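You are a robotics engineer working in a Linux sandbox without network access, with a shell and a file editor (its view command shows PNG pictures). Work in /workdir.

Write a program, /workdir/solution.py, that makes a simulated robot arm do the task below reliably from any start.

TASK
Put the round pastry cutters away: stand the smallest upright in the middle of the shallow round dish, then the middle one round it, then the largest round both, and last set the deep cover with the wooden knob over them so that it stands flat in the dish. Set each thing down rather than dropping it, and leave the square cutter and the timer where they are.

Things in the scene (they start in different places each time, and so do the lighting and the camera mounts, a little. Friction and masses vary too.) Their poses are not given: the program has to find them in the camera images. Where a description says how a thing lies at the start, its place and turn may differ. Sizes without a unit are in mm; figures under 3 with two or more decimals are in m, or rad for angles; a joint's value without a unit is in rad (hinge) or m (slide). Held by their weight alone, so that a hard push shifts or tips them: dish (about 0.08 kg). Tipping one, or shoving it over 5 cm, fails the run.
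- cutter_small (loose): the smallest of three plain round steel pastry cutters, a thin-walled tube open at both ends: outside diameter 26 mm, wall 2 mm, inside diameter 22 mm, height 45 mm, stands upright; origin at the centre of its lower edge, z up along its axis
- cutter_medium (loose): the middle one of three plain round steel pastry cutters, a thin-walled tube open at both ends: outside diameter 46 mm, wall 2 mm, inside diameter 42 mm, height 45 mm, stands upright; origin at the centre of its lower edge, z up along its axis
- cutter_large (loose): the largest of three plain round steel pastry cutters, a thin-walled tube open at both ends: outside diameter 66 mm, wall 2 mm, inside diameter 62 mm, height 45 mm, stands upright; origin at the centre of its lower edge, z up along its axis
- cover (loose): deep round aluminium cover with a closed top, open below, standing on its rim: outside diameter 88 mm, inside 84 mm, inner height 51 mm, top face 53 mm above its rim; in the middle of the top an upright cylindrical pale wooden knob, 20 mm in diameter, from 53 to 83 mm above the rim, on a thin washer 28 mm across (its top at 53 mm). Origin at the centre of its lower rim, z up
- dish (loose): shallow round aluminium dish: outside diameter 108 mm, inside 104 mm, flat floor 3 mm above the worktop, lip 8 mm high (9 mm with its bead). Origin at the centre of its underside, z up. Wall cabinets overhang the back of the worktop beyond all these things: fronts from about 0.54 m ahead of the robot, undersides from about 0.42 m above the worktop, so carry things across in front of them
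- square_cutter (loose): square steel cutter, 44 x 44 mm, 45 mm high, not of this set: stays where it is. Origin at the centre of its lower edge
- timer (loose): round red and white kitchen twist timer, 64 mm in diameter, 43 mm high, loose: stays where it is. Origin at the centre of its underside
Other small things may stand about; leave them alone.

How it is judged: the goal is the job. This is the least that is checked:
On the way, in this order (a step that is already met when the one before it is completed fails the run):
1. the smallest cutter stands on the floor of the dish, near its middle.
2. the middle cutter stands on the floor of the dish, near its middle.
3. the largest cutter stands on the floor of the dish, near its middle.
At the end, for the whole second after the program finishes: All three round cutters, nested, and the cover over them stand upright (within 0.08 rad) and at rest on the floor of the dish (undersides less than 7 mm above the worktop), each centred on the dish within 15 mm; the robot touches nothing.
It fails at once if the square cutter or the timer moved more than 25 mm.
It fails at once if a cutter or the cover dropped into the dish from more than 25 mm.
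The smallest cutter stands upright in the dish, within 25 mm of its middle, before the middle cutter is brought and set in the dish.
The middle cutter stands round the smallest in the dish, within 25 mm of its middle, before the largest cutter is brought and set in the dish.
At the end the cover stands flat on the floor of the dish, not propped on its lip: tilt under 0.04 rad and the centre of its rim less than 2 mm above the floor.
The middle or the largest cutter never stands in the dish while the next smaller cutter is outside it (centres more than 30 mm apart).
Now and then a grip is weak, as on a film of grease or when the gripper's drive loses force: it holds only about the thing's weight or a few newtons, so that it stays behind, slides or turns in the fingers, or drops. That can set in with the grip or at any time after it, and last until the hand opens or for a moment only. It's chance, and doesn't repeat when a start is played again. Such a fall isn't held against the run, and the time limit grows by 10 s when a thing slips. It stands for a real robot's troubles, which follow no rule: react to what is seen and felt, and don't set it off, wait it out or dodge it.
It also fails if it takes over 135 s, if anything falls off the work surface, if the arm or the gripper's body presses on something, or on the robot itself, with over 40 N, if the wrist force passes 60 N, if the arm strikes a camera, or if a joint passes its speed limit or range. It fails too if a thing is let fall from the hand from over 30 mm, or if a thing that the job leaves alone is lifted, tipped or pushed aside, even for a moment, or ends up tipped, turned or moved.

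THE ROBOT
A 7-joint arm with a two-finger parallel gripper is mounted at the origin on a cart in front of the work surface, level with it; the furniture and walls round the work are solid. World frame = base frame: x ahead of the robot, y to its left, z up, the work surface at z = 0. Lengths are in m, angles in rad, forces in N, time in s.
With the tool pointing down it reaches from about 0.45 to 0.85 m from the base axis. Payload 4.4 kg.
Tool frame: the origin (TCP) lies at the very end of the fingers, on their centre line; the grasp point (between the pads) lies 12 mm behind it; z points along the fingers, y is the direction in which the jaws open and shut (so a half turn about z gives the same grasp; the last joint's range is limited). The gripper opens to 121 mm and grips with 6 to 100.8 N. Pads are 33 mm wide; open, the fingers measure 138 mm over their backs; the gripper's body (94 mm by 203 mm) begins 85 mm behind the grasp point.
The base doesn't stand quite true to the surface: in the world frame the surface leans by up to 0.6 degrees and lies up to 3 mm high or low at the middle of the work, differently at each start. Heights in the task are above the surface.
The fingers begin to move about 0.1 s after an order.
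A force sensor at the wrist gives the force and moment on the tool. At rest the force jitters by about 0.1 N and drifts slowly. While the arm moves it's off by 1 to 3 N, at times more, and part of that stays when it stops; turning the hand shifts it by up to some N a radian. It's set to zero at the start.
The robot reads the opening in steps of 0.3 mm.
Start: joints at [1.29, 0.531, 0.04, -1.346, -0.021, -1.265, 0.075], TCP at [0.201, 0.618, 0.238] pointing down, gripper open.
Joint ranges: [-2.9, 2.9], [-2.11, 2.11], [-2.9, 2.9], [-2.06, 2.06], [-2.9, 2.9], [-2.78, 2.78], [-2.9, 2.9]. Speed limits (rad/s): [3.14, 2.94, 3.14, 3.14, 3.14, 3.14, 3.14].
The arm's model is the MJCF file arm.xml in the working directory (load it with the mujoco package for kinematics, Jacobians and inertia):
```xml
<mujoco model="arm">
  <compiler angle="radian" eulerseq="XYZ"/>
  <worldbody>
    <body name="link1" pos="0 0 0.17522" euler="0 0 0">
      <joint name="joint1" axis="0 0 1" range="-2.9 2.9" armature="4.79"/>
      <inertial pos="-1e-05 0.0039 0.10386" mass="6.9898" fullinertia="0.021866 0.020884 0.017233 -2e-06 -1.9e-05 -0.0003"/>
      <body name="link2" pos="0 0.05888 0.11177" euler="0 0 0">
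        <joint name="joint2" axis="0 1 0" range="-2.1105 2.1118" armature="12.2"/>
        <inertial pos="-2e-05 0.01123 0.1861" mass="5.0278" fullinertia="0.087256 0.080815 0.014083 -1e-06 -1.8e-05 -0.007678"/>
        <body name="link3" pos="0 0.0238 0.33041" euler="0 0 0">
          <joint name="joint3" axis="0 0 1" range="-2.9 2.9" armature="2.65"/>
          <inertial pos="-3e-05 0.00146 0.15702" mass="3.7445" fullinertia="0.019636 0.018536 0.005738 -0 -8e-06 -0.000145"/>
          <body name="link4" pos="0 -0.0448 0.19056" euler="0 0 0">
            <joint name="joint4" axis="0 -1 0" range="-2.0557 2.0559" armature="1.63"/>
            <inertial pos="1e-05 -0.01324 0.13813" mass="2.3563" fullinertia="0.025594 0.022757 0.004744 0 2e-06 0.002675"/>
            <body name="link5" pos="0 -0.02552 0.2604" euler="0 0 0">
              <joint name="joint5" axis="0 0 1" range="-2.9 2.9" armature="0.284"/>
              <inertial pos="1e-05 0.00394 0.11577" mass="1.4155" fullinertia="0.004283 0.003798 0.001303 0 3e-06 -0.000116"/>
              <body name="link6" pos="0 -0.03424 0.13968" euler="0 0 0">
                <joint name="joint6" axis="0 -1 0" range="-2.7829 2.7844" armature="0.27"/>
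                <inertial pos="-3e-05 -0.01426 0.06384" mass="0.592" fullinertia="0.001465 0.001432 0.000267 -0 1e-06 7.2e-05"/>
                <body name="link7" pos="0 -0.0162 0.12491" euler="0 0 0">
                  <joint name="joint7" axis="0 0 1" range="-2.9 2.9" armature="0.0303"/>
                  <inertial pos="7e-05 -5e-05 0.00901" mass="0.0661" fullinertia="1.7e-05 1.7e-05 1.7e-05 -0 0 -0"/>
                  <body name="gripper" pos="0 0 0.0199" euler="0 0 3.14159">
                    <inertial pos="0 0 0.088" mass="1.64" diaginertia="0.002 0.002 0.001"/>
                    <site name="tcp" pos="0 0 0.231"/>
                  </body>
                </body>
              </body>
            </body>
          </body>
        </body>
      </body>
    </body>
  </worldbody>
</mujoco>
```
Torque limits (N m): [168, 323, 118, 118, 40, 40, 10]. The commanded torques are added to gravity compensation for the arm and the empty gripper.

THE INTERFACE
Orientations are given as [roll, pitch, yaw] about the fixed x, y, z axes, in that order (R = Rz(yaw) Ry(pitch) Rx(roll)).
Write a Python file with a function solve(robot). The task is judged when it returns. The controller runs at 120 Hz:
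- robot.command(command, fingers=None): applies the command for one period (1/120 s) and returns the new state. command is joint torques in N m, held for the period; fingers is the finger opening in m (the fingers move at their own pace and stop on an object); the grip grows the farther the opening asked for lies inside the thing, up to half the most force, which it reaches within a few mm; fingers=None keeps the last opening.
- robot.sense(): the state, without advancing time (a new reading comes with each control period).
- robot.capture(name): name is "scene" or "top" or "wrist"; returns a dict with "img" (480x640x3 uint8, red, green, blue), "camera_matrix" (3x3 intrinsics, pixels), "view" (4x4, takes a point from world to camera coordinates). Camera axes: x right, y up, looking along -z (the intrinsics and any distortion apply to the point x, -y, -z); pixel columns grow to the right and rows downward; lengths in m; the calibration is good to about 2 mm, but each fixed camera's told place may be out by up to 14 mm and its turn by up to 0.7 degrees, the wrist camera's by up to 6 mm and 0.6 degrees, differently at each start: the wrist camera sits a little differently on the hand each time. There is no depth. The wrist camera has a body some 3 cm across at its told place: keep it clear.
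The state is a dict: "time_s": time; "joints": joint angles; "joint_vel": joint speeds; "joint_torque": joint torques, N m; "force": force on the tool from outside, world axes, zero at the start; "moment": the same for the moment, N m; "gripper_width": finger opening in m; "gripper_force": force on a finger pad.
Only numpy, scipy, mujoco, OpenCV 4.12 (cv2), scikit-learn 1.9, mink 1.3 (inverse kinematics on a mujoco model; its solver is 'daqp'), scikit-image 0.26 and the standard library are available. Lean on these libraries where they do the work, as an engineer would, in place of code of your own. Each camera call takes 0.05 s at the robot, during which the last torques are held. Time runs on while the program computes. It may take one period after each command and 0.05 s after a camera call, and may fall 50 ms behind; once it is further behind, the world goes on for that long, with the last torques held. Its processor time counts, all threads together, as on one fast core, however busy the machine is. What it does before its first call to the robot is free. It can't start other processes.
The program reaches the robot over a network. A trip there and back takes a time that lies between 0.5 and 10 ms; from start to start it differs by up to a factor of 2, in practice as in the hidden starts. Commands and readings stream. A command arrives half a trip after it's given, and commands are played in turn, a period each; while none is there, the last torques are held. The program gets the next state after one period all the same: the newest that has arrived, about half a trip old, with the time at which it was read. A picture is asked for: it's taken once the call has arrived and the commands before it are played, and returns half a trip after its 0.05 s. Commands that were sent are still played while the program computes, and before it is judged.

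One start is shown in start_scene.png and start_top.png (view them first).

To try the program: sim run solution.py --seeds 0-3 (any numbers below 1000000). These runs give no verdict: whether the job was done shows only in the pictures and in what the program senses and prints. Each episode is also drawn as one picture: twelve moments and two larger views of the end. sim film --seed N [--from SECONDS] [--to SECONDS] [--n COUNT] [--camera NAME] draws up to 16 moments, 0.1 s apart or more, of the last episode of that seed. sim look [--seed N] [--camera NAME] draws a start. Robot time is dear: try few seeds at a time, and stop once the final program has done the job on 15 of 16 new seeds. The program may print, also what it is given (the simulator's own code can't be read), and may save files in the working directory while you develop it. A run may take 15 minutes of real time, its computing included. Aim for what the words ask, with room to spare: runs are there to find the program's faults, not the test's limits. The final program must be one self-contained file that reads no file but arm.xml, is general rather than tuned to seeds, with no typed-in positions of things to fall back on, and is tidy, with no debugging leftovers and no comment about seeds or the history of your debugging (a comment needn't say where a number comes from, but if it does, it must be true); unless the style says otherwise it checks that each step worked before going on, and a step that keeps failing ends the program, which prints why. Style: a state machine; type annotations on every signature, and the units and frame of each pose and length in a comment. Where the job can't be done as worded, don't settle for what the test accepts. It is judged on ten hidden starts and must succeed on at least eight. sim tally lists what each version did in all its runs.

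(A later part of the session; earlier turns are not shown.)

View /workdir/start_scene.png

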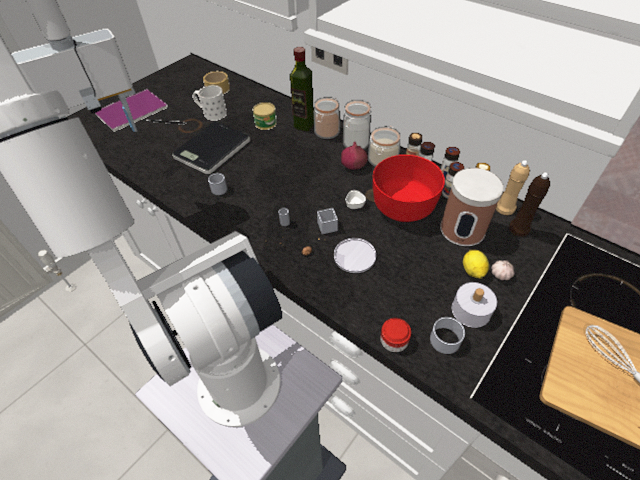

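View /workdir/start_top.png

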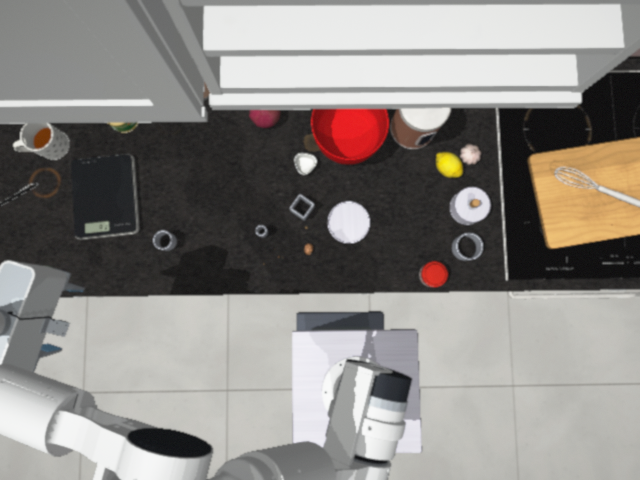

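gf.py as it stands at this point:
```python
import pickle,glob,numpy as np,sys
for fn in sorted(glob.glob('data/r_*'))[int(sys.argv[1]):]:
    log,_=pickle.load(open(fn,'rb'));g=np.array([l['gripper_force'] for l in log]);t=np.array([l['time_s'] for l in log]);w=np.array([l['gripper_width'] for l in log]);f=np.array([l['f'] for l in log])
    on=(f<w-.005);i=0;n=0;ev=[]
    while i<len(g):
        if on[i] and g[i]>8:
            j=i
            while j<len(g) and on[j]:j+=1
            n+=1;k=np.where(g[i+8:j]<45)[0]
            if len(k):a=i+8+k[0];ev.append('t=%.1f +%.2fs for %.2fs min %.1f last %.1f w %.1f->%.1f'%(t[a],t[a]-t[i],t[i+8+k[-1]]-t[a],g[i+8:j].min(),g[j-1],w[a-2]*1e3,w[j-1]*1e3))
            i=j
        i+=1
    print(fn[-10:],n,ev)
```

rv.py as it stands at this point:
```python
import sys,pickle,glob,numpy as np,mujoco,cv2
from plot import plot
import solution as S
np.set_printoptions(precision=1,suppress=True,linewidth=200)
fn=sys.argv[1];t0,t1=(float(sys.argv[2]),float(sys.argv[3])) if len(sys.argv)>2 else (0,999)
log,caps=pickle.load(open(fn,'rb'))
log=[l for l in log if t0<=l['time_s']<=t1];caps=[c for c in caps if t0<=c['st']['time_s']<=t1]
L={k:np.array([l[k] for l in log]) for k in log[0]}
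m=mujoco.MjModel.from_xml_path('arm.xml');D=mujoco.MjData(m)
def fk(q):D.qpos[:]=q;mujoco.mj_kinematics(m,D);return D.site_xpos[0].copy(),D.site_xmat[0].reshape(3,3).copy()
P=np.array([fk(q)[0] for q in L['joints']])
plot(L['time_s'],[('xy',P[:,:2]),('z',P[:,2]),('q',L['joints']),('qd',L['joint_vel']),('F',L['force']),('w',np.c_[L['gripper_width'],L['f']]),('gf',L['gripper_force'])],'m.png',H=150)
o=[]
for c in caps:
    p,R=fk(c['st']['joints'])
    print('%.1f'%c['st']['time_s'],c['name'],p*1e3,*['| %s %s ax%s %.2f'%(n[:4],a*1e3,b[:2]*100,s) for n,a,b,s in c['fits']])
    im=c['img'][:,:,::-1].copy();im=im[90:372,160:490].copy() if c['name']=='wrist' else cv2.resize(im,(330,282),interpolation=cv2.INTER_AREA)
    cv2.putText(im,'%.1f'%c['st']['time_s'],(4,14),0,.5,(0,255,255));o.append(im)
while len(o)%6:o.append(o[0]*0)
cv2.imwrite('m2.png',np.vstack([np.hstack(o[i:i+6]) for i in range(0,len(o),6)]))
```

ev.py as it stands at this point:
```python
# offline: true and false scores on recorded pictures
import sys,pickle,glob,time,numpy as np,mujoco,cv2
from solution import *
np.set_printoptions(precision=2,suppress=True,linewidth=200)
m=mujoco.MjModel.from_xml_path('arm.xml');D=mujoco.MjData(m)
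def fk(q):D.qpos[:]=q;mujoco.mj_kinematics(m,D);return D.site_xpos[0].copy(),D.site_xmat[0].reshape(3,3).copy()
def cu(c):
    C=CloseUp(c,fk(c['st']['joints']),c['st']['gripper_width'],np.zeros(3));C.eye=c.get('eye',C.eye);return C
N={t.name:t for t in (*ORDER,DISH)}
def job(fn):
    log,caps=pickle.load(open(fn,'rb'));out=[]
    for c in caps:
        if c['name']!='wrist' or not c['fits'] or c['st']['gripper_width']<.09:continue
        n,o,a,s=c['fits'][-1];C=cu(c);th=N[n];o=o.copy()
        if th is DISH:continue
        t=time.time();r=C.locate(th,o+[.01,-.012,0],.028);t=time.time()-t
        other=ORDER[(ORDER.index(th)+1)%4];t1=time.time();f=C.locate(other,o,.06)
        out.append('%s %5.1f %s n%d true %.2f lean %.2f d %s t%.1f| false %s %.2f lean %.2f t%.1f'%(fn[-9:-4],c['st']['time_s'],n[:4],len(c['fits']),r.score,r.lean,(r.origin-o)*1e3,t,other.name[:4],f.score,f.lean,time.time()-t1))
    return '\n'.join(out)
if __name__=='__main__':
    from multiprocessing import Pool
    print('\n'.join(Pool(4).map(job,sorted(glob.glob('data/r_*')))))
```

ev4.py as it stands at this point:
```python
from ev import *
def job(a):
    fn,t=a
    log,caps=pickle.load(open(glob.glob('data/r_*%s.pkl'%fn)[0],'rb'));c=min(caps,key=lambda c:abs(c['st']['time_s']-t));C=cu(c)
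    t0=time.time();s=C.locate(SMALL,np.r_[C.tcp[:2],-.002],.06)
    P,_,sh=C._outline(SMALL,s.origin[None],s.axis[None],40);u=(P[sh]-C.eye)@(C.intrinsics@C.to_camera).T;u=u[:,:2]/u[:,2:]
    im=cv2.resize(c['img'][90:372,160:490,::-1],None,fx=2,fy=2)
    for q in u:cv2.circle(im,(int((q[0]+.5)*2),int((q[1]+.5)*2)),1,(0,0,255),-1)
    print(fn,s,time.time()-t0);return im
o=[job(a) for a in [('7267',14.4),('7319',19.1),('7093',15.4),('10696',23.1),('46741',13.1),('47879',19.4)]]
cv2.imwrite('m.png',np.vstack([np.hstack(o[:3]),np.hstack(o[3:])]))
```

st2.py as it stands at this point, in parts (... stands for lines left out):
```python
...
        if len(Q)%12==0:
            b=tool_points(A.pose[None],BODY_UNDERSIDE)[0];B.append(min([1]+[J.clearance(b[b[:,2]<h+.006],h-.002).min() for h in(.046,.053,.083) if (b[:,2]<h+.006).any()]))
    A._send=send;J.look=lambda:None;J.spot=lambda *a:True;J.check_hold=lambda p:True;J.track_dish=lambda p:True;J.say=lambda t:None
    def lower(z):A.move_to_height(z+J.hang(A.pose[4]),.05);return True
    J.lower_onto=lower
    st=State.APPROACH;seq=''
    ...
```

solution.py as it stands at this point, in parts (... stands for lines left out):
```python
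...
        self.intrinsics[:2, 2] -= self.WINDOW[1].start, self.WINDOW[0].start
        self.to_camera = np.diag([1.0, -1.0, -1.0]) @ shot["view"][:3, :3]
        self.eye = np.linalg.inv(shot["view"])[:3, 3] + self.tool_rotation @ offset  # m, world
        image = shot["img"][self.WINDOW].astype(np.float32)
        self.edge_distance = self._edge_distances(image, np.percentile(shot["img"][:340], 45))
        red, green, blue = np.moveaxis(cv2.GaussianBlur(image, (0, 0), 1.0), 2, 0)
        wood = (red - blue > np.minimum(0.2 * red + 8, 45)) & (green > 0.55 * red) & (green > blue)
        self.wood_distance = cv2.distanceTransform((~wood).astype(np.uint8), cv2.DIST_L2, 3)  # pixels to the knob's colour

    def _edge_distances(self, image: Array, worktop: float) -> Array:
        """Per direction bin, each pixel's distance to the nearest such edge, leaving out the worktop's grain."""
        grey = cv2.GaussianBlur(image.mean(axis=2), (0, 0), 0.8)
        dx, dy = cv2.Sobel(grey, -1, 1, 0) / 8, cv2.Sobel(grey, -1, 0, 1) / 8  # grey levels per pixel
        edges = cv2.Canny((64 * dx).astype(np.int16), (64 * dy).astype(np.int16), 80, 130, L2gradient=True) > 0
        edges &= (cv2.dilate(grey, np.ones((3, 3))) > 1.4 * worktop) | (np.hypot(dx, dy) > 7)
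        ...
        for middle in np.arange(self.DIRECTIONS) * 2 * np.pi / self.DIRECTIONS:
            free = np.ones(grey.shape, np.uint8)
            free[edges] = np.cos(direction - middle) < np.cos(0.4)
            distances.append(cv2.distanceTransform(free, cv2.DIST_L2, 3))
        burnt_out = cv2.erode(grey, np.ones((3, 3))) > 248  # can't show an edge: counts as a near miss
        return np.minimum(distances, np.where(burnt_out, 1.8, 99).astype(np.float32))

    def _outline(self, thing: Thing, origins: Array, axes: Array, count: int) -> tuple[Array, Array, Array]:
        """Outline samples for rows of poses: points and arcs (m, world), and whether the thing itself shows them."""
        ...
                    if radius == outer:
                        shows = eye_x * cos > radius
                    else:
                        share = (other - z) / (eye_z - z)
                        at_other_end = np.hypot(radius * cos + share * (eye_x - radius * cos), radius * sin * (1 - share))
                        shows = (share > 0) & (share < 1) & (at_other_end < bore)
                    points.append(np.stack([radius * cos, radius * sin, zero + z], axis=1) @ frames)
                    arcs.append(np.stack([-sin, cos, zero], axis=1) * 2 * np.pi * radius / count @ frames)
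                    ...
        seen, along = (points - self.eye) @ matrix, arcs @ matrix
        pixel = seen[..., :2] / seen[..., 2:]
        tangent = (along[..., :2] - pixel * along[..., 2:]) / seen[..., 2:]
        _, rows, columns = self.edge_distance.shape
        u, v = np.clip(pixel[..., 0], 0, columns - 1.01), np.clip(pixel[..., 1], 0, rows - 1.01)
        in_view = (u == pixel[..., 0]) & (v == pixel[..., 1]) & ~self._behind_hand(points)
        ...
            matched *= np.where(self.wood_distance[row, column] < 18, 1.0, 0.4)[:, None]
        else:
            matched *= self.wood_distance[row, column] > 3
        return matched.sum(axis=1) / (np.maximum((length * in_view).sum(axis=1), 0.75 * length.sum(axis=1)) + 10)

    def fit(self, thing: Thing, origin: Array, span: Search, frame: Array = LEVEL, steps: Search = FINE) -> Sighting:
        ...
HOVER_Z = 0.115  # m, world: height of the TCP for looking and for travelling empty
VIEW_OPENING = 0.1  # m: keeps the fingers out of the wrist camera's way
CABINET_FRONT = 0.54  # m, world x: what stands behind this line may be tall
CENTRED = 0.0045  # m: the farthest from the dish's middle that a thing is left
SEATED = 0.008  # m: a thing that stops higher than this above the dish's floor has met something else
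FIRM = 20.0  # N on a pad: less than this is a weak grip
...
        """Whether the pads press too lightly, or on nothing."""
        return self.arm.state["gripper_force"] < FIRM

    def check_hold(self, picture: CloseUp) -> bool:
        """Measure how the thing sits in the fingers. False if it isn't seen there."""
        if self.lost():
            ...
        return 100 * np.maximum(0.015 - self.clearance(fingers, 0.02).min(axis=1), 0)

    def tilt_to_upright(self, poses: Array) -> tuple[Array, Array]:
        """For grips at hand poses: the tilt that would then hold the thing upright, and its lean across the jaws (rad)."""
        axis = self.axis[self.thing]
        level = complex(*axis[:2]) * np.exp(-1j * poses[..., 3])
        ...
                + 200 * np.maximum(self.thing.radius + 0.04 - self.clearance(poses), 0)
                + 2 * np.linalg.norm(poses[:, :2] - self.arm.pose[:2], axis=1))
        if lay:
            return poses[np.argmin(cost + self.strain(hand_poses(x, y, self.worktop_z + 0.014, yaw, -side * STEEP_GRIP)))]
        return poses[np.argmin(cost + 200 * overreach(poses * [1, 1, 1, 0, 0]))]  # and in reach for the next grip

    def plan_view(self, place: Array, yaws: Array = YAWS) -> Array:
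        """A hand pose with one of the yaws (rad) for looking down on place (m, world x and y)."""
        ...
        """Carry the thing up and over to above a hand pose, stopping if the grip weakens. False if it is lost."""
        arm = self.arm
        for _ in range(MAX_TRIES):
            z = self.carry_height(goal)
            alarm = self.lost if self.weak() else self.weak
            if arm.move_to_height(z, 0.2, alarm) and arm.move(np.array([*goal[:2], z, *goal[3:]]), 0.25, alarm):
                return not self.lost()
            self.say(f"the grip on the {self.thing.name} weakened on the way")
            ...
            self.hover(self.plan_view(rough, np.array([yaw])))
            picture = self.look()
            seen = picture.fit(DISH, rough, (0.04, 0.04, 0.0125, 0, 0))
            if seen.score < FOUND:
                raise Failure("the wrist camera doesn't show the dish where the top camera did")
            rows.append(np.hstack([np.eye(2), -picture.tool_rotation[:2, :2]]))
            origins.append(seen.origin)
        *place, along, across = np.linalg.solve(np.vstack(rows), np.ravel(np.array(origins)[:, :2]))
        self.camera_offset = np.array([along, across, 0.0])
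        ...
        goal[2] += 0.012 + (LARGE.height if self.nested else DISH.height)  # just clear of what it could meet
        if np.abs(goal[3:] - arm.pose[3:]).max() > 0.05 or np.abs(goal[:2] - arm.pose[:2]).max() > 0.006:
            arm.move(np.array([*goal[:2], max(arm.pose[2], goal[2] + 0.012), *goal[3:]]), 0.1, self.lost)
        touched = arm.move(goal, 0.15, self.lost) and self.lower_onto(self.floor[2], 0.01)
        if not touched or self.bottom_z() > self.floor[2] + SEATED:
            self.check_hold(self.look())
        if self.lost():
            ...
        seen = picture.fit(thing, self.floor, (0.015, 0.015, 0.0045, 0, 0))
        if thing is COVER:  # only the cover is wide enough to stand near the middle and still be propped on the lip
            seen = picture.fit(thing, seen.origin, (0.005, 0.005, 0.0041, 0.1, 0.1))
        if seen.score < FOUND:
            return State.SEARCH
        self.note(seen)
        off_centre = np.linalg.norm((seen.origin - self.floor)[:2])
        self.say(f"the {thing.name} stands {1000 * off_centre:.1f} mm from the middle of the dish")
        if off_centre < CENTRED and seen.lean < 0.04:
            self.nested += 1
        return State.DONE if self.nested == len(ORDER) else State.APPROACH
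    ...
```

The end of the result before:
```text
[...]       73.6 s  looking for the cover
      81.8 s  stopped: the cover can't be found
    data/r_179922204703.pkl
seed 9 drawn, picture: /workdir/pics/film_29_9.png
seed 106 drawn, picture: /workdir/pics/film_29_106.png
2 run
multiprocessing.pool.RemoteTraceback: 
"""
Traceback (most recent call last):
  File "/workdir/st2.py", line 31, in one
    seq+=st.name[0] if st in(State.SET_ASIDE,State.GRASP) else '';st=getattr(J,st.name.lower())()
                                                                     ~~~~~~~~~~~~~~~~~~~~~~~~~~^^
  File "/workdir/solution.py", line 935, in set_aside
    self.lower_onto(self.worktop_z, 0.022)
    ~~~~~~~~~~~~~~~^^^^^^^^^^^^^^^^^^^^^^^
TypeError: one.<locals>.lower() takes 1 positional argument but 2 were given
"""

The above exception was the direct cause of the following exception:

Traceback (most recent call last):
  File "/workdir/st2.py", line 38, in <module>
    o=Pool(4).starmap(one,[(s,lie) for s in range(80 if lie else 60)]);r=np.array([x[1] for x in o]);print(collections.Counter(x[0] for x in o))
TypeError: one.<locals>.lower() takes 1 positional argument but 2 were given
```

```bash
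cd /workdir; sed -i 's/def lower(z)/def lower(z,d)/' st2.py; python gf.py -2; python rv.py data/r_179922208972.pkl 38 110; cp m2.png a0.png; python rv.py data/r_179922204703.pkl 58 90; python -c "
import cv2,numpy as np
cv2.imwrite('m2.png',np.vstack([cv2.imread(f) for f in ['a0.png','m2.png']]))"
```

View /workdir/m2.png

```text
204703.pkl 6 ['t=11.1 +0.19s for 0.05s min 7.2 last 7.2 w 24.9->24.9']
208972.pkl 7 []
38.7 wrist [376.7 220.2 115.1] | dish [376.4 220.2  -2.3] ax[0. 0.] 0.83 | smal [377.8 219.7   2. ] ax[0. 0.] 0.86
39.7 wrist [445.4 189.1 114.8] | midd [442.7 189.4   2.9] ax[0. 0.] 0.37 | midd [451.3 182.4   8.1] ax[-15.1  16.4] 0.39 | midd [439.4 166.5  20.7] ax[24.1 97. ] 0.91
45.9 wrist [445.3 188.6  20.3] | midd [440.4 167.   35.6] ax[26.6 96.4] 0.75
49.4 wrist [390.1 475.  126. ] | midd [387.5 453.5 141.7] ax[17.  98.5] 0.75
55.7 wrist [389.9 476.1 115. ] | midd [387.7 475.8  -2.6] ax[0. 0.] 0.31 | midd [401.6 464.1 -11.1] ax[-31.2  26.5] 0.33 | midd [386.4 453.8  17.6] ax[15.4 98.8] 0.92
61.6 wrist [389.9 476.3  20.6] | midd [385.6 452.6  31.8] ax[17.2 98.5] 0.65 | midd [385.6 452.7  31.9] ax[17.2 98.5] 0.65
67.6 wrist [389.8 475.4 104.7] | midd [376.8 478.   80.9] ax[11.  -2.3] 0.86
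73.9 wrist [377.2 477.8 115. ] | midd [378.1 477.2  -3.9] ax[0. 0.] 0.90
77.5 wrist [378.2 477.3  23.8] | midd [377.1 477.1   7.7] ax[ 0.4 -0.1] 0.88
80.8 wrist [378.  220.  134.7] | midd [376.9 219.9 118.8] ax[0.8 0. ] 0.87 | dish [376.7 220.2  -1.9] ax[0. 0.] 0.95
85.4 wrist [378.1 219.9 115. ] | dish [376.7 220.3  -2. ] ax[0. 0.] 0.95 | midd [378.6 219.6   1.2] ax[0. 0.] 0.81
86.9 wrist [478.6 406.2 115. ] | larg [478.6 406.6  -3.2] ax[0. 0.] 0.85
90.4 wrist [478.9 406.6  24.8] | larg [477.7 406.5   7.6] ax[ 0.8 -0. ] 0.84
93.3 wrist [378.4 220.  135.9] | larg [377.4 219.9 118.8] ax[0.1 0. ] 0.88 | dish [376.8 220.1  -2. ] ax[0. 0.] 0.95
97.7 wrist [378.7 219.8 115. ] | dish [376.7 220.3  -2. ] ax[0. 0.] 0.94 | larg [379.  219.5   2.4] ax[0. 0.] 0.81
99.0 wrist [368.7 348.2 115.1] | cove [368.8 349.7  -2.4] ax[0. 0.] 0.86
102.4 wrist [368.9 349.9  69.4] | cove [369.1 349.7   8.7] ax[-1.6 -0.1] 0.79
104.4 wrist [378.3 219.9 139.8] | cove [376.2 219.8  80.8] ax[ 2.7 -0. ] 0.78
108.5 wrist [378.2 219.9 115. ] | cove [377.6 219.6   0.3] ax[0. 0.] 0.75 | cove [377.3 219.1   0. ] ax[0.4 0.9] 0.77
61.5 wrist [426.  382.5 114.9] | dish [425.7 382.9   1.1] ax[0. 0.] 0.96 | larg [425.6 382.5   4. ] ax[0. 0.] 0.76
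63.7 wrist [435.6 175.3 115.1] | cove [437.9 178.3   0.4] ax[0. 0.] 0.81
67.0 wrist [438.  178.3  72.2] | cove [439.  177.6  12.1] ax[-2.2 -0. ] 0.76
69.5 wrist [426.1 382.6 141.7] | cove [424.7 381.9  81.6] ax[2.1 0. ] 0.76
73.6 wrist [425.8 382.7 114.9] | cove [425.7 382.6   4.3] ax[0. 0.] 0.31 | cove [426.  383.4   4.4] ax[-0.6 -1.9] 0.32
74.8 wrist [425.9 382.7 145. ] | cove [425.8 382.7   4.2] ax[0. 0.] 0.31 | cove [426.  382.9   4.3] ax[-0.3 -0.3] 0.31 | cove [425.9 384.1   4.7] ax[-0.1 -2.7] 0.31
80.0 top [201.1 617.7 237.8]
81.8 wrist [425.8 383.  145.3] | cove [425.9 382.8   5. ] ax[0. 0.] 0.30 | cove [426.1 383.3   4.8] ax[-0.4 -1.2] 0.31 | cove [417.5 382.8   0. ] ax[14.8 -0.4] 0.29
```

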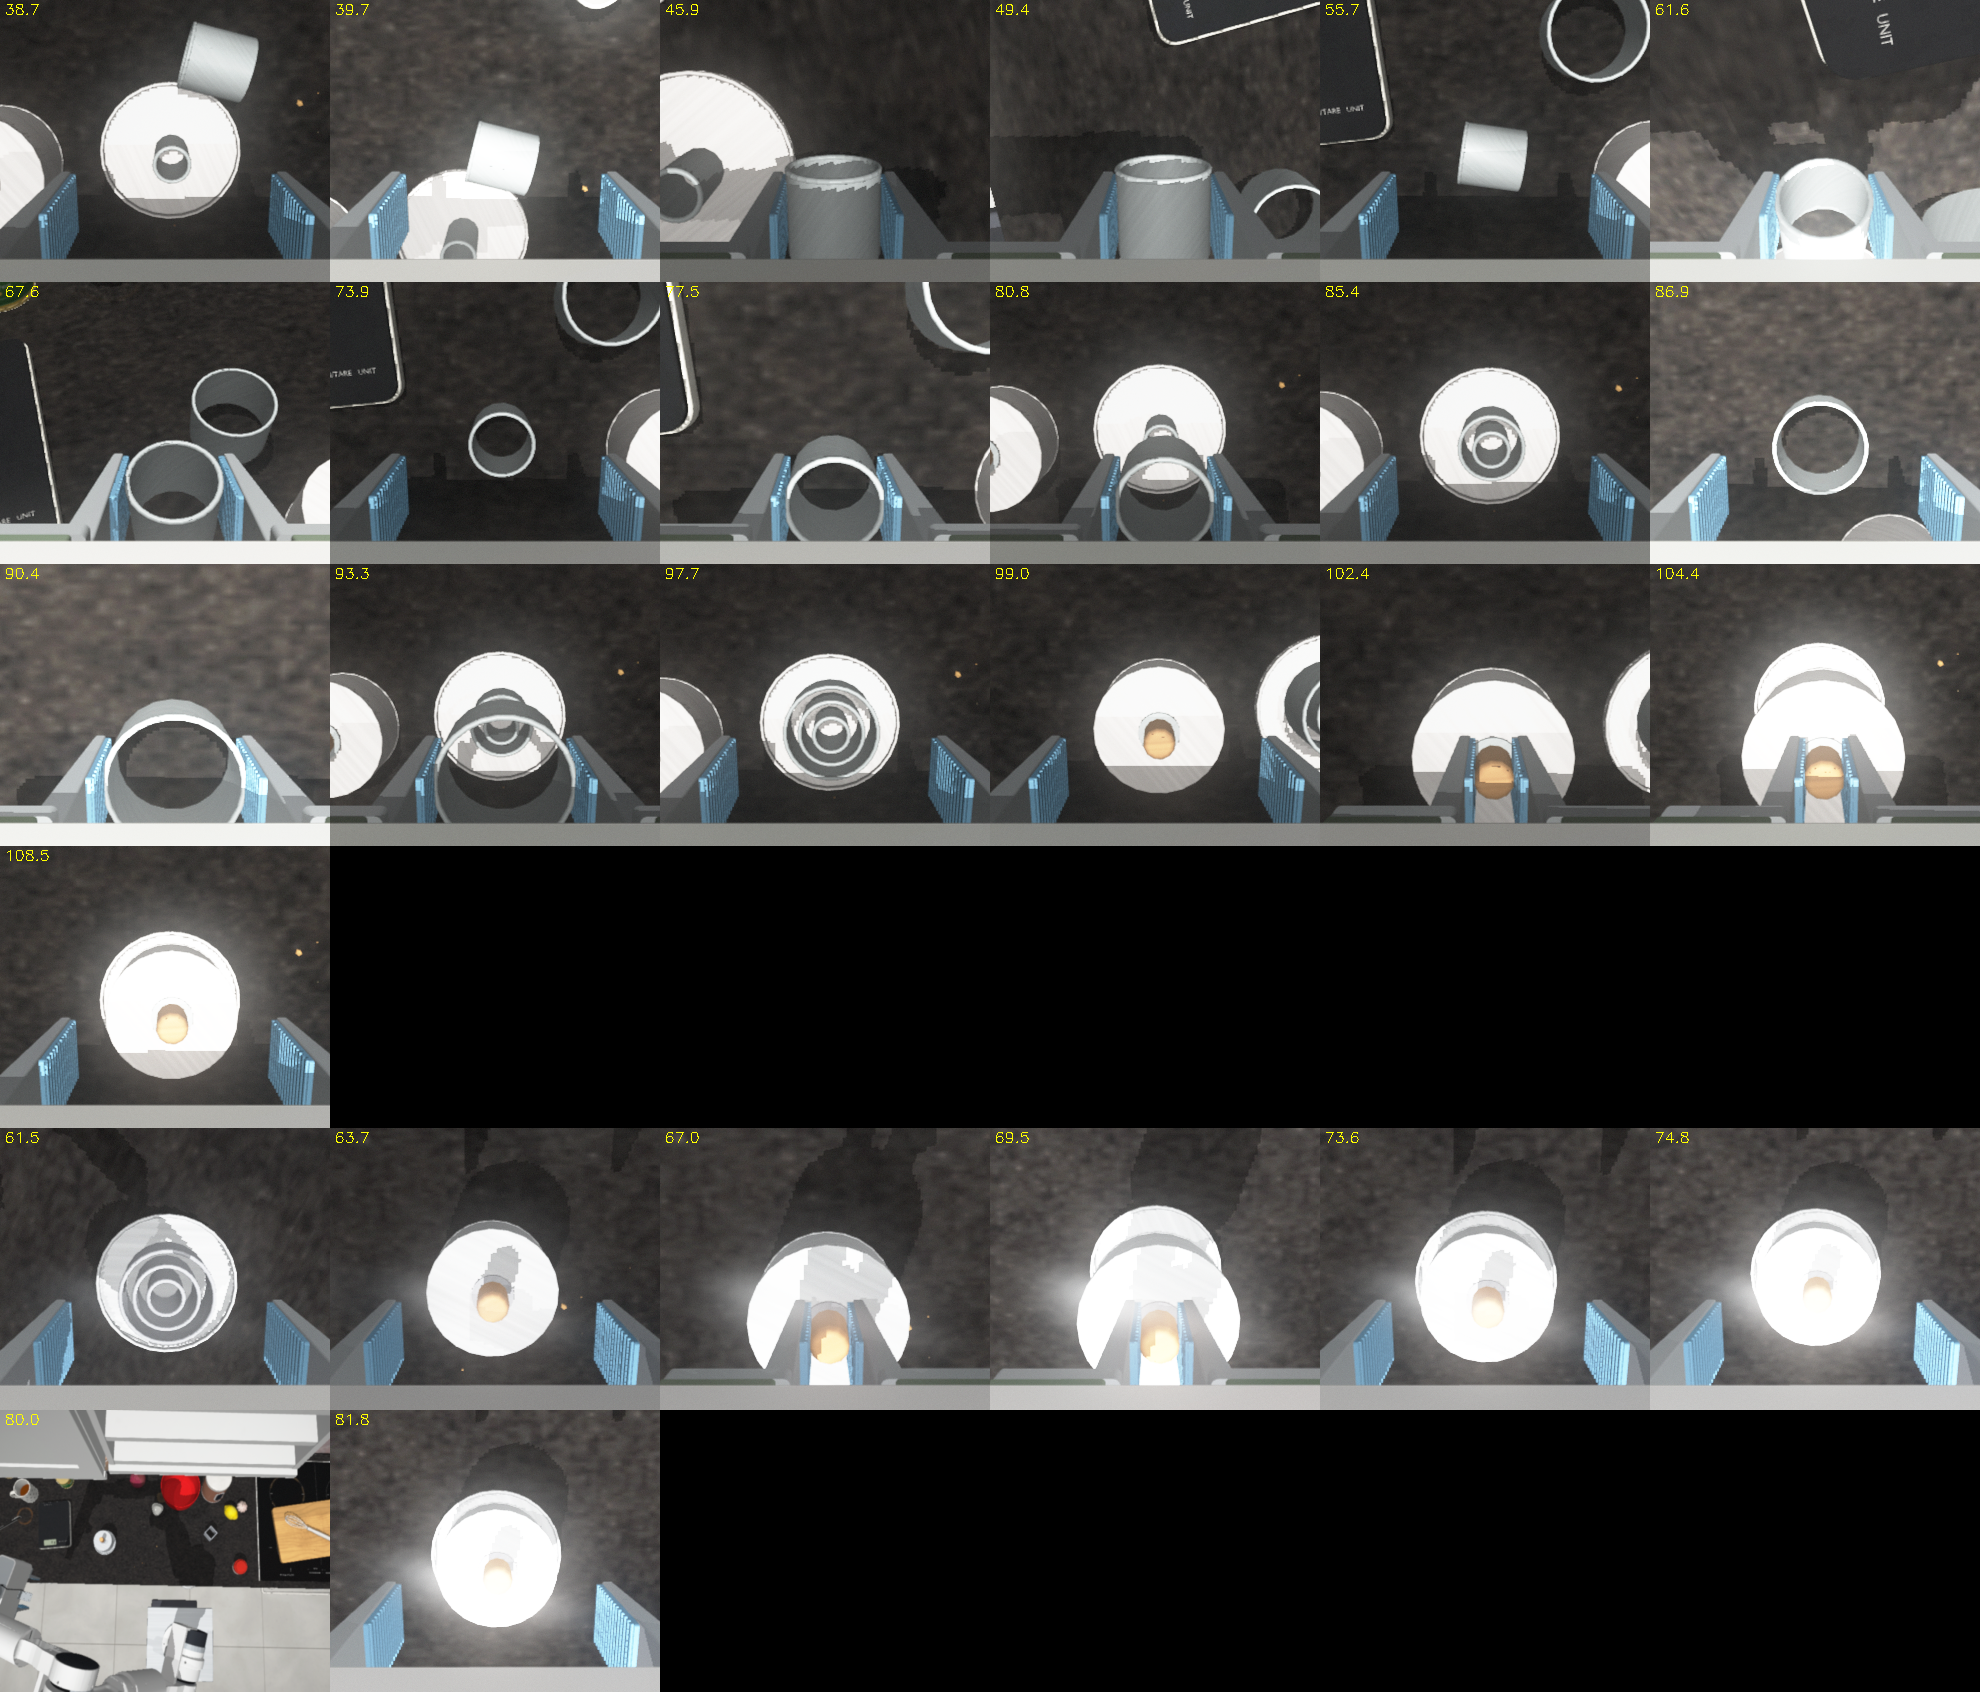

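```bash
cd /workdir; python - <<'E'
exec(open('ed.py').read())
between('        image = shot["img"][self.WINDOW]','    def _edge_distances','''        image = cv2.GaussianBlur(shot["img"][self.WINDOW].astype(np.float32), (0, 0), 0.8)
        worktop = np.percentile(shot["img"][:340], 45)  # grey level
        burnt_out = cv2.erode(image.mean(axis=2), np.ones((3, 3))) > 248
        self.edge_distance = self._edge_distances(image.mean(axis=2), worktop, burnt_out)
        red, green, blue = np.moveaxis(image, 2, 0)
        wood = (red - blue > np.minimum(0.2 * red + 8, 45)) & (green > 0.55 * red) & (green > blue)
        pale_wood = (red - blue > 15) & (red > 200)  # as it looks in glare
        self.beside_wood = cv2.dilate(np.uint8(wood), np.ones((7, 7))) > 0
        self.may_be_knob = (cv2.dilate(np.uint8(wood | pale_wood), np.ones((31, 31))) > 0) | burnt_out

''')
rep('''image: Array, worktop: float) -> Array:
        """Per direction bin, each pixel's distance to the nearest such edge, leaving out the worktop's grain."""
        grey = cv2.GaussianBlur(image.mean(axis=2), (0, 0), 0.8)
''','''grey: Array, worktop: float, burnt_out: Array) -> Array:
        """Distances (pixels) to the nearest edge but the worktop's grain: one picture per direction, stacked."""
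''')
rep('''            distances.append(cv2.distanceTransform(free, cv2.DIST_L2, 3))
        burnt_out = cv2.erode(grey, np.ones((3, 3))) > 248  # can't show an edge: counts as a near miss
        return np.minimum(distances, np.where(burnt_out, 1.8, 99).astype(np.float32))
''','''            distances.append(cv2.distanceTransform(free, cv2.DIST_L2, 3))
        most = np.where(burnt_out, 1.8, 99).astype(np.float32)  # pure white can't show an edge: a near miss
        return np.vstack(np.minimum(distances, most))
''')
rep('''                        at_other_end = np.hypot(radius * cos + share * (eye_x - radius * cos), radius * sin * (1 - share))
                        shows = (share > 0) & (share < 1) & (at_other_end < bore)''','''                        off_axis = np.hypot(radius * cos * (1 - share) + eye_x * share, radius * sin * (1 - share))
                        shows = (share > 0) & (share < 1) & (off_axis < bore)''')
rep('''share = (other - z) / (eye_z - z)
''','''share = (other - z) / (eye_z - z)  # of the sight line, where it passes the other end
''')
between('        _, rows, columns = self.edge','        return matched.sum','''        rows, columns = self.beside_wood.shape
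        u, v = np.clip(pixel[..., 0], 0, columns - 1), np.clip(pixel[..., 1], 0, rows - 1)
        in_view = (u == pixel[..., 0]) & (v == pixel[..., 1]) & ~self._behind_hand(points)
        inward = np.rint(np.arctan2(-tangent[..., 0], tangent[..., 1]) * self.DIRECTIONS / (2 * np.pi))
        turns = (0,) if thing is DISH else (0, self.DIRECTIONS // 2)  # the dish always outshines the worktop
        distance = np.min([cv2.remap(self.edge_distance, np.float32(u),
                                     np.float32(v + (inward + turn) % self.DIRECTIONS * rows), cv2.INTER_LINEAR)
                           for turn in turns], axis=0)
        length = np.hypot(tangent[..., 0], tangent[..., 1]) * shown  # pixels
        matched = length * in_view * np.exp(-0.5 * (distance / blur) ** 2)
        if thing is COVER:  # only the knob's colour tells it from the open nest, and the knob from a cutter
            knob = (origins + 0.072 * axes - self.eye) @ matrix  # 0.072 m up its axis
            column, row = np.clip(knob[:, :2] / knob[:, 2:], 0, [columns - 1, rows - 1]).astype(int).T
            matched *= np.where(self.may_be_knob[row, column], 1.0, 0.4)[:, None]
        else:
            matched *= ~self.beside_wood[v.astype(int), u.astype(int)]
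''')
rep('''        return matched.sum(axis=1) / (np.maximum((length * in_view).sum(axis=1), 0.75 * length.sum(axis=1)) + 10)''',
'''        due = np.maximum((length * in_view).sum(axis=1), 0.75 * length.sum(axis=1))  # a pose gains nothing by hiding
        return matched.sum(axis=1) / (due + 10)''')
rep('CENTRED = 0.0045','CENTRED = 0.0055')
rep('''        if seen.score < FOUND:
            return State.SEARCH
        self.note(seen)
        off_centre''','''        if seen.score < FOUND - 0.07:  # the cutters hide some of each other's edges
            return State.SEARCH
        self.note(seen)
        off_centre''')
rep('''seen.lean < 0.04:''','''seen.lean < 0.055:  # rad: on the lip the cover would lean more''')
rep('''    def check_hold(''','''    def slip_alarm(self) -> Callable[[], bool]:
        """The test that stops a move with the thing in hand: the grip weakening, or giving way if already weak."""
        return self.lost if self.weak() else self.weak

    def check_hold(''')
rep('''            z = self.carry_height(goal)
            alarm = self.lost if self.weak() else self.weak
''','''            z, alarm = self.carry_height(goal), self.slip_alarm()
''')
rep('''        touched = arm.move(goal, 0.15, self.lost) and self.lower_onto(self.floor[2], 0.01)
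        if not touched or''','''        if not arm.move(goal, 0.15, self.slip_alarm()):
            self.say(f"the grip on the {thing.name} weakened over the dish")
            return State.LOWER
        if not self.lower_onto(self.floor[2], 0.01) or''')
rep('''"""For grips at hand poses: the tilt that would then hold the thing upright, and its lean across the jaws (rad)."""''','''"""For grips at hand poses: the tilt that then holds the thing upright, and its lean across the jaws (rad)."""''')
rep('''            return poses[np.argmin(cost + self.strain(hand_poses(x, y, self.worktop_z + 0.014, yaw, -side * STEEP_GRIP)))]
        return poses[np.argmin(cost + 200 * overreach(poses * [1, 1, 1, 0, 0]))]  # and in reach for the next grip
''','''            next_grips = hand_poses(x, y, self.worktop_z + 0.014, yaw, -side * STEEP_GRIP)
        else:
            next_grips = hand_poses(x, y, self.worktop_z + self.thing.grip_height, 0, 0)
        return poses[np.argmin(cost + self.strain(next_grips))]
''')
save()
E
awk 'length>120{print FILENAME": "FNR": "length}' solution.py
cat > ev5.py <<'E'
from ev import *
def job(fn):
    log,caps=pickle.load(open(fn,'rb'));out=[]
    for c in caps:
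        if c['name']!='wrist' or not c['fits']:continue
        C=None
        for n,o,a,s in c['fits'][-1:]:
            if a[2]<.99 or (s<.55 and not(n=='cover' and fn.endswith('204703.pkl'))):continue
            C=C or cu(c);r=C.fit(N[n],o+[.001,.001,0],(.005,.005,.004,0,0) if a[2]==1 else (.004,.004,.004,.05,.05))
            out.append((n,'held' if c['st']['gripper_width']<.09 else 'free',r.score,np.linalg.norm((r.origin-o)[:2])*1e3,r.lean,fn[-10:],c['st']['time_s']))
    return out
if __name__=='__main__':
    from multiprocessing import Pool
    R=sum(Pool(4).map(job,sorted(glob.glob('data/r_*'))),[])
    for k in sorted({r[:2] for r in R}):
        a=sorted([r for r in R if r[:2]==k],key=lambda r:r[2]);print(k,len(a),'scores',np.array([r[2] for r in a[:5]]),'max d %.1f'%max(r[3] for r in a),'max lean %.3f'%max(r[4] for r in a),a[0][5:])
E
OMP_NUM_THREADS=1 python ev5.py; python ev4.py; OMP_NUM_THREADS=1 python st2.py | grep -v '^ \[\|^[0-9] \['; sed -n '/the job$/,$p' solution.py | sed -n '1,260p'
```

```text
('cover', 'free') 38 scores [0.67 0.74 0.77 0.78 0.8 ] max d 1.9 max lean 0.070 ('761478.pkl', 56.5417)
('cover', 'held') 35 scores [0.66 0.71 0.73 0.76 0.77] max d 2.1 max lean 0.062 ('761478.pkl', 52.0917)
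('dish', 'free') 54 scores [0.92 0.94 0.94 0.94 0.94] max d 0.1 max lean 0.000 ('761478.pkl', 2.3833)
('dish', 'held') 70 scores [0.63 0.64 0.64 0.67 0.67] max d 0.3 max lean 0.000 ('782072.pkl', 26.8333)
('largest cutter', 'free') 44 scores [0.62 0.65 0.66 0.67 0.69] max d 0.6 max lean 0.039 ('182535.pkl', 72.925)
('largest cutter', 'held') 27 scores [0.72 0.73 0.79 0.79 0.8 ] max d 0.7 max lean 0.023 ('861058.pkl', 34.7417)
('middle cutter', 'free') 54 scores [0.62 0.73 0.73 0.74 0.74] max d 0.3 max lean 0.041 ('742011.pkl', 32.9667)
('middle cutter', 'held') 41 scores [0.7  0.73 0.73 0.74 0.75] max d 3.7 max lean 0.052 ('762153.pkl', 29.4333)
('smallest cutter', 'free') 65 scores [0.7  0.72 0.73 0.74 0.74] max d 1.1 max lean 0.032 ('109904.pkl', 31.3833)
('smallest cutter', 'held') 37 scores [0.75 0.75 0.78 0.8  0.8 ] max d 0.8 max lean 0.021 ('111547.pkl', 47.8)
7267 Sighting(origin=array([0.44, 0.28, 0.01]), axis=array([-0.12,  0.99,  0.06]), score=0.8012093957030628) 1.8430981636047363
7319 Sighting(origin=array([0.37, 0.16, 0.01]), axis=array([0.67, 0.74, 0.01]), score=0.837683621060167) 1.741584062576294
7093 Sighting(origin=array([ 0.4 , -0.12,  0.01]), axis=array([0.2 , 0.98, 0.07]), score=0.8548911424820043) 1.7100152969360352
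10696 Sighting(origin=array([0.4 , 0.17, 0.01]), axis=array([0.69, 0.72, 0.01]), score=0.8201859298578289) 1.9236681461334229
46741 Sighting(origin=array([0.43, 0.44, 0.01]), axis=array([0.95, 0.3 , 0.03]), score=0.7876449609591899) 1.7776706218719482
47879 Sighting(origin=array([0.38, 0.42, 0.01]), axis=array([0., 0., 1.]), score=0.3888130119243175) 5.290180206298828
Counter({'GSGSG': 62, 'GSG': 17, "Gthe smallest cutter can't be reached as it lies": 1})
seed time ikerr speed q4 q6 q7 q5 capx -bodygap
[ 0.     3.525  0.     1.176 -2.031 -0.714  0.422  0.355  0.498 -1.   ]
[39.5   37.904  0.     1.618 -1.996 -0.509  2.584  1.175  0.556 -0.05 ]
[79.    48.842  0.     1.923 -1.839 -0.266  2.802  1.909  0.578 -0.024]
Counter({'GGGG': 60})
seed time ikerr speed q4 q6 q7 q5 capx -bodygap
[ 0.    43.05   0.     1.222 -2.031 -0.708  0.833  0.538  0.502 -1.   ]
[29.5   49.4    0.     1.605 -1.985 -0.5    1.204  0.9    0.556 -1.   ]
[59.    62.783  0.     1.632 -1.96  -0.331  2.003  1.423  0.57  -1.   ]
# --------------------------------------------------------------------- the job

HOVER_Z = 0.115  # m, world: height of the TCP for looking and for travelling empty
VIEW_OPENING = 0.1  # m: keeps the fingers out of the wrist camera's way
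CABINET_FRONT = 0.54  # m, world x: what stands behind this line may be tall
CENTRED = 0.0055  # m: the farthest from the dish's middle that a thing is left
SEATED = 0.008  # m: a thing that stops higher than this above the dish's floor has met something else
FIRM = 20.0  # N on a pad: less than this is a weak grip
MAX_TRIES = 8  # per thing
YAWS = np.arange(-2.0, 2.01, 0.1)  # rad, the headings tried
TILTS = np.arange(-0.3, 0.41, 0.025)  # rad, the tilts tried in ordinary work
STEEP_GRIP, STEEP_SET = 0.65, 0.8  # rad: tilts, to opposite sides, for taking up a lying cutter and standing it
BODY_UNDERSIDE = np.array([[x, y, z] for x in (-0.047, 0.047) for y in np.linspace(-0.1, 0.1, 7)
                           for z in (-0.097, -0.14)])  # m, tool frame: points of the gripper's body


class State(Enum):
    """The steps of the job; Job has a method of the same name for each but the last."""

    SURVEY = auto()
    CALIBRATE = auto()
    APPROACH = auto()
    GRASP = auto()
    LIFT = auto()
    CARRY = auto()
    LOWER = auto()
    RELEASE = auto()
    INSPECT = auto()
    SET_ASIDE = auto()
    SEARCH = auto()
    DONE = auto()


def hand_poses(x: Array, y: Array, z: Array, yaw: Array, tilt: Array) -> Array:
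    """Rows of hand poses from their parts, which broadcast against each other."""
    return np.stack(np.broadcast_arrays(x, y, z, yaw, tilt), axis=-1).reshape(-1, 5)


def tool_points(poses: Array, points: Array) -> Array:
    """Where points (m, tool frame) are at each of the hand poses (m, world), as [pose, point, 3]."""
    return poses[:, None, :3] + points @ np.swapaxes(hand_rotation(poses), 1, 2)


class Job:
    """The state machine. Each state's method does one step, checks it and names the next state."""

    def __init__(self, robot: Any) -> None:
        self.arm = Arm(robot)
        self.park = self.arm.pose  # hand pose out of the top camera's way
        self.camera_offset = np.zeros(3)  # m, tool frame: the wrist camera's true place less its told one
        self.top_offset = np.zeros(2)  # m, world x and y: to be added to places seen from the top camera
        self.origin: dict[Thing, Array] = {}  # m, world: where each thing last stood
        self.axis = dict.fromkeys(ORDER, UP)  # world: and where its top pointed
        self.clutter = np.zeros((0, 2))  # m, world x and y: points covered by everything else
        self.nested = 0  # how many of ORDER are in place
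        self.tries = dict.fromkeys(ORDER, 0)
        self.held_origin = np.zeros(3)  # m, tool frame: origin of the thing in the hand
        self.held_tilt = 0.0  # rad: the hand's tilt at which that thing is upright
        self.jams = 0  # descents with this grip that ended above the dish's floor

    def run(self) -> None:
        """Step through the states until the job is done."""
        state = State.SURVEY
        while state is not State.DONE:
            state = getattr(self, state.name.lower())()

    @property
    def thing(self) -> Thing:
        """The thing to be put away next."""
        return ORDER[self.nested]

    @property
    def lying(self) -> bool:
        """Whether that thing was last seen on its side."""
        return self.axis[self.thing][2] < 0.4

    @property
    def middle(self) -> Array:
        """The middle of that thing's body, m, world."""
        return self.origin[self.thing] + self.thing.height / 2 * self.axis[self.thing]

    @property
    def worktop_z(self) -> float:
        """Height of the worktop under the dish, m, world."""
        return float(self.origin[DISH][2])

    @property
    def floor(self) -> Array:
        """The middle of the dish's floor, m, world."""
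        return self.origin[DISH] + DISH_FLOOR * UP

    def say(self, text: str) -> None:
        """Print a line of progress."""
        print(f"{self.arm.state['time_s']:6.1f} s  {text}")

    # -- sensing

    def look(self) -> CloseUp:
        """A wrist picture from where the hand is."""
        shot = self.arm.capture("wrist")
        return CloseUp(shot, self.arm.tool(), self.arm.state["gripper_width"], self.camera_offset)

    def track_dish(self, picture: CloseUp) -> bool:
        """Update the dish's place in x and y, if the picture shows enough of it."""
        seen = picture.fit(DISH, self.origin[DISH], (0.03, 0.03, 0.001, 0, 0))
        if seen.score > FOUND:
            self.origin[DISH] = np.array([*seen.origin[:2], self.worktop_z])
        return seen.score > FOUND

    def note(self, seen: Sighting) -> None:
        """Record where the thing is."""
        thing, origin, axis = self.thing, seen.origin, seen.axis
        in_dish = np.linalg.norm((origin - self.floor)[:2]) < DISH.radius - thing.radius
        if in_dish and seen.lean < 0.03 and origin[2] < self.floor[2] + 0.012:
            origin = np.array([*origin[:2], self.floor[2]])  # glare in the dish spoils the height that is seen
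        elif axis[2] < 0.4:  # its ends look alike; one that topples does so top first, the way it was going
            top_way = self.axis[thing] if self.lying else self.floor - self.origin[thing]
            if axis @ top_way < 0:
                origin, axis = origin + thing.height * axis, -axis
        self.origin[thing], self.axis[thing] = origin, axis

    def spot(self, place: Array, reach: float) -> bool:
        """Look for the thing within reach (m) of a place (m, world x and y) under the hand, and record it."""
        seen = self.look().locate(self.thing, np.array([*place, self.worktop_z]), reach)
        if seen.score > FOUND:
            self.note(seen)
        return seen.score > FOUND

    def lost(self) -> bool:
        """Whether the fingers have closed past the thing that they should hold."""
        return self.arm.state["gripper_width"] < self.thing.grip_width - 0.005

    def weak(self) -> bool:
        """Whether the pads press too lightly, or on nothing."""
        return self.arm.state["gripper_force"] < FIRM

    def slip_alarm(self) -> Callable[[], bool]:
        """The test that stops a move with the thing in hand: the grip weakening, or giving way if already weak."""
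        return self.lost if self.weak() else self.weak

    def check_hold(self, picture: CloseUp) -> bool:
        """Measure how the thing sits in the fingers. False if it isn't seen there."""
        if self.lost():
            return False
        tcp, rotation = picture.tcp, picture.tool_rotation
        frame = rotation @ hand_rotation(np.array([0, 0, 0, 0, self.held_tilt])).T  # z: the thing's axis
        expected = tcp + rotation @ self.held_origin
        seen = picture.fit(self.thing, expected, (0.0035, 0.0035, 0.0041, 0.05, 0), frame)
        if seen.score < SURE or np.linalg.norm(seen.origin - expected) > 0.004:
            moved = picture.fit(self.thing, expected - 0.012 * UP, (0.015, 0.002, 0.021, 0.65, 0), frame)
            seen = moved if moved.score > seen.score + 0.04 else seen
        if seen.score < FOUND - 0.1:
            return False
        axis = seen.axis @ rotation
        self.held_origin = (seen.origin - tcp) @ rotation * [1, 0, 1]  # the jaws centre it in y
        self.held_tilt = float(np.arctan2(axis[0], -axis[2]))
        return True

    def hang(self, tilt: float) -> float:
        """How far (m) the lowest point of the thing in the hand is below the TCP at a tilt (rad)."""
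        origin_z = (hand_rotation(np.array([0, 0, 0, 0, tilt])) @ self.held_origin)[2]
        lean = self.held_tilt - tilt
        return self.thing.radius * abs(np.sin(lean)) - min(0.0, self.thing.height * np.cos(lean)) - origin_z

    def bottom_z(self) -> float:
        """Height of the lowest point of the thing in the hand, m, world."""
        return self.arm.tool()[0][2] - self.hang(self.arm.pose[4])

    # -- planning

    def clearance(self, points: Array, above: float = 0.0) -> Array:
        """Level distance (m) from points (m, world) to any other thing taller than above (m over the worktop)."""
        heights = np.where(self.clutter[:, 0] > CABINET_FRONT, 0.09, 0.05)  # m, generously
        gaps = cKDTree(self.clutter[heights > above]).query(points[..., :2], distance_upper_bound=0.2)[0]
        for other, origin in self.origin.items():
            for radius, _, _, top in other.tubes:
                if other is not self.thing and top + DISH_FLOOR > above:
                    gaps = np.minimum(gaps, np.linalg.norm(points[..., :2] - origin[:2], axis=-1) - radius)
        return gaps

    def strain(self, poses: Array) -> Array:
        """Cost of hand poses: for going beyond the arm's room, and for bringing the gripper's body down on things."""
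        cost = 300 * overreach(poses)
        body = tool_points(poses, BODY_UNDERSIDE)
        for height in (0.04, 0.052, 0.08):  # m over the worktop
            low = body[..., 2] < self.worktop_z + height + 0.012
            intrusion = np.zeros(low.shape)
            intrusion[low] = np.maximum(0.025 - self.clearance(body[low], height), 0)
            cost += 300 * intrusion.max(axis=1)
        return cost

    def crowding(self, poses: Array) -> Array:
        """Cost of hand poses for bringing the open fingers near other things."""
        back = self.thing.grip_width / 2 + 0.02  # m, from the TCP to the back of an open finger
        fingers = tool_points(poses, np.array([[x, y, -0.015] for x in (-0.017, 0, 0.017) for y in (-back, back)]))
        return 100 * np.maximum(0.015 - self.clearance(fingers, 0.02).min(axis=1), 0)

    def tilt_to_upright(self, poses: Array) -> tuple[Array, Array]:
        """For grips at hand poses: the tilt that then holds the thing upright, and its lean across the jaws (rad)."""
        axis = self.axis[self.thing]
        level = complex(*axis[:2]) * np.exp(-1j * poses[..., 3])
        return poses[..., 4] + np.arctan2(level.real, axis[2]), np.abs(np.arcsin(level.imag))

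    def plan_grasp(self) -> Array:
        """The hand pose that grips the thing with room to spare, at a tilt that suits the next step too."""
        thing = self.thing
        if self.lying:
            poses = hand_poses(*self.middle, YAWS, np.array([*TILTS, -STEEP_GRIP, STEEP_GRIP])[:, None])
            upright, askew = self.tilt_to_upright(poses)
            pad_corner = 0.0165 * np.abs(np.sin(poses[:, 4]))  # m below the TCP
            poses[:, 2] += np.maximum(0.004 + pad_corner - thing.radius, -0.012)
            cost = np.where(np.abs(upright) < STEEP_SET + 0.2, -3.0, 2 * np.abs(poses[:, 4]))
        else:
            poses = hand_poses(*(self.origin[thing] + thing.grip_height * self.axis[thing]), YAWS, TILTS[:, None])
            upright, askew = self.tilt_to_upright(poses)
            poses[:, 2] += 0.012 * np.abs(upright)  # a tilted pad's corner hangs lower
            at_dish = hand_poses(*(self.floor + thing.grip_height * UP), YAWS, TILTS[:, None])
            per_tilt = (100 * overreach(at_dish) + 0.15 * np.abs(at_dish[:, 3])).reshape(len(TILTS), -1).min(axis=1)
            cost = np.interp(upright, TILTS, per_tilt) + 2 * np.abs(upright) + 3 * np.maximum(-upright, 0)
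        if thing is not COVER:
            cost += self.crowding(poses)
        cost += (60 if self.lying else 10) * np.maximum(askew - 0.05, 0)  # the jaws can't turn a lying cutter far
        return poses[np.argmin(cost + self.strain(poses) + 0.15 * np.abs(poses[:, 3]))]

    def plan_nesting(self) -> Array | None:
        """The hand pose that stands the thing upright in the dish, or None if this grip doesn't allow it."""
        aim = self.floor
        if self.nested:  # share the play between the dish and the cutter to go round
            aim = aim + 0.4 * (self.origin[ORDER[self.nested - 1]] - aim) * [1, 1, 0]
        poses = hand_poses(0, 0, 0, YAWS, np.clip(self.held_tilt, TILTS[0], TILTS[-1]))
        poses[:, :3] = aim - tool_points(poses, self.held_origin[None])[:, 0]
        cost = np.maximum(self.strain(poses) - 2, 0) + 0.15 * np.abs(YAWS - self.arm.pose[3]) + 0.05 * np.abs(YAWS)
        best = poses[cost.argmin()]
        return best if overreach(best) < 0.012 and abs(best[4] - self.held_tilt) < 0.03 else None

    def plan_aside(self) -> Array:
        """The hand pose that stands the thing on free worktop, or lays it where a steep grip can take it."""
        side = np.sign(self.held_tilt)
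        lay = abs(self.held_tilt) > STEEP_SET + 0.25
        tilt = np.clip(self.held_tilt - lay * side * np.pi / 2, -STEEP_SET, STEEP_SET)
        x, y, yaw = np.meshgrid(np.arange(0.34, 0.5, 0.025), np.arange(-0.3, 0.5, 0.025), YAWS[::2])
        poses = hand_poses(x, y, self.worktop_z + self.hang(tilt), yaw, tilt)
        cost = (self.strain(poses) + self.crowding(poses) + 0.3 * np.abs(poses[:, 3] - self.arm.pose[3])
                + 200 * np.maximum(self.thing.radius + 0.04 - self.clearance(poses), 0)
                + 2 * np.linalg.norm(poses[:, :2] - self.arm.pose[:2], axis=1))
        if lay:
            next_grips = hand_poses(x, y, self.worktop_z + 0.014, yaw, -side * STEEP_GRIP)
        else:
            next_grips = hand_poses(x, y, self.worktop_z + self.thing.grip_height, 0, 0)
        return poses[np.argmin(cost + self.strain(next_grips))]

    def plan_view(self, place: Array, yaws: Array = YAWS) -> Array:
        """A hand pose with one of the yaws (rad) for looking down on place (m, world x and y)."""
        poses = hand_poses(min(place[0], CABINET_FRONT), place[1], HOVER_Z, yaws, TILTS[:, None])
        return poses[np.argmin(300 * overreach(poses) + 0.15 * np.abs(poses[:, 3]) + 2 * np.abs(poses[:, 4]))]

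    def carry_height(self, goal: Array) -> float:
        """Height of the TCP (m, world) on the way to a hand pose: clear even if the thing slides in the grip."""
        route = hand_path(self.arm.pose, goal)(np.linspace(0, 1, 100))
        sweep = self.thing.radius + 0.035  # m either side of the route, with the fingers and a margin
```

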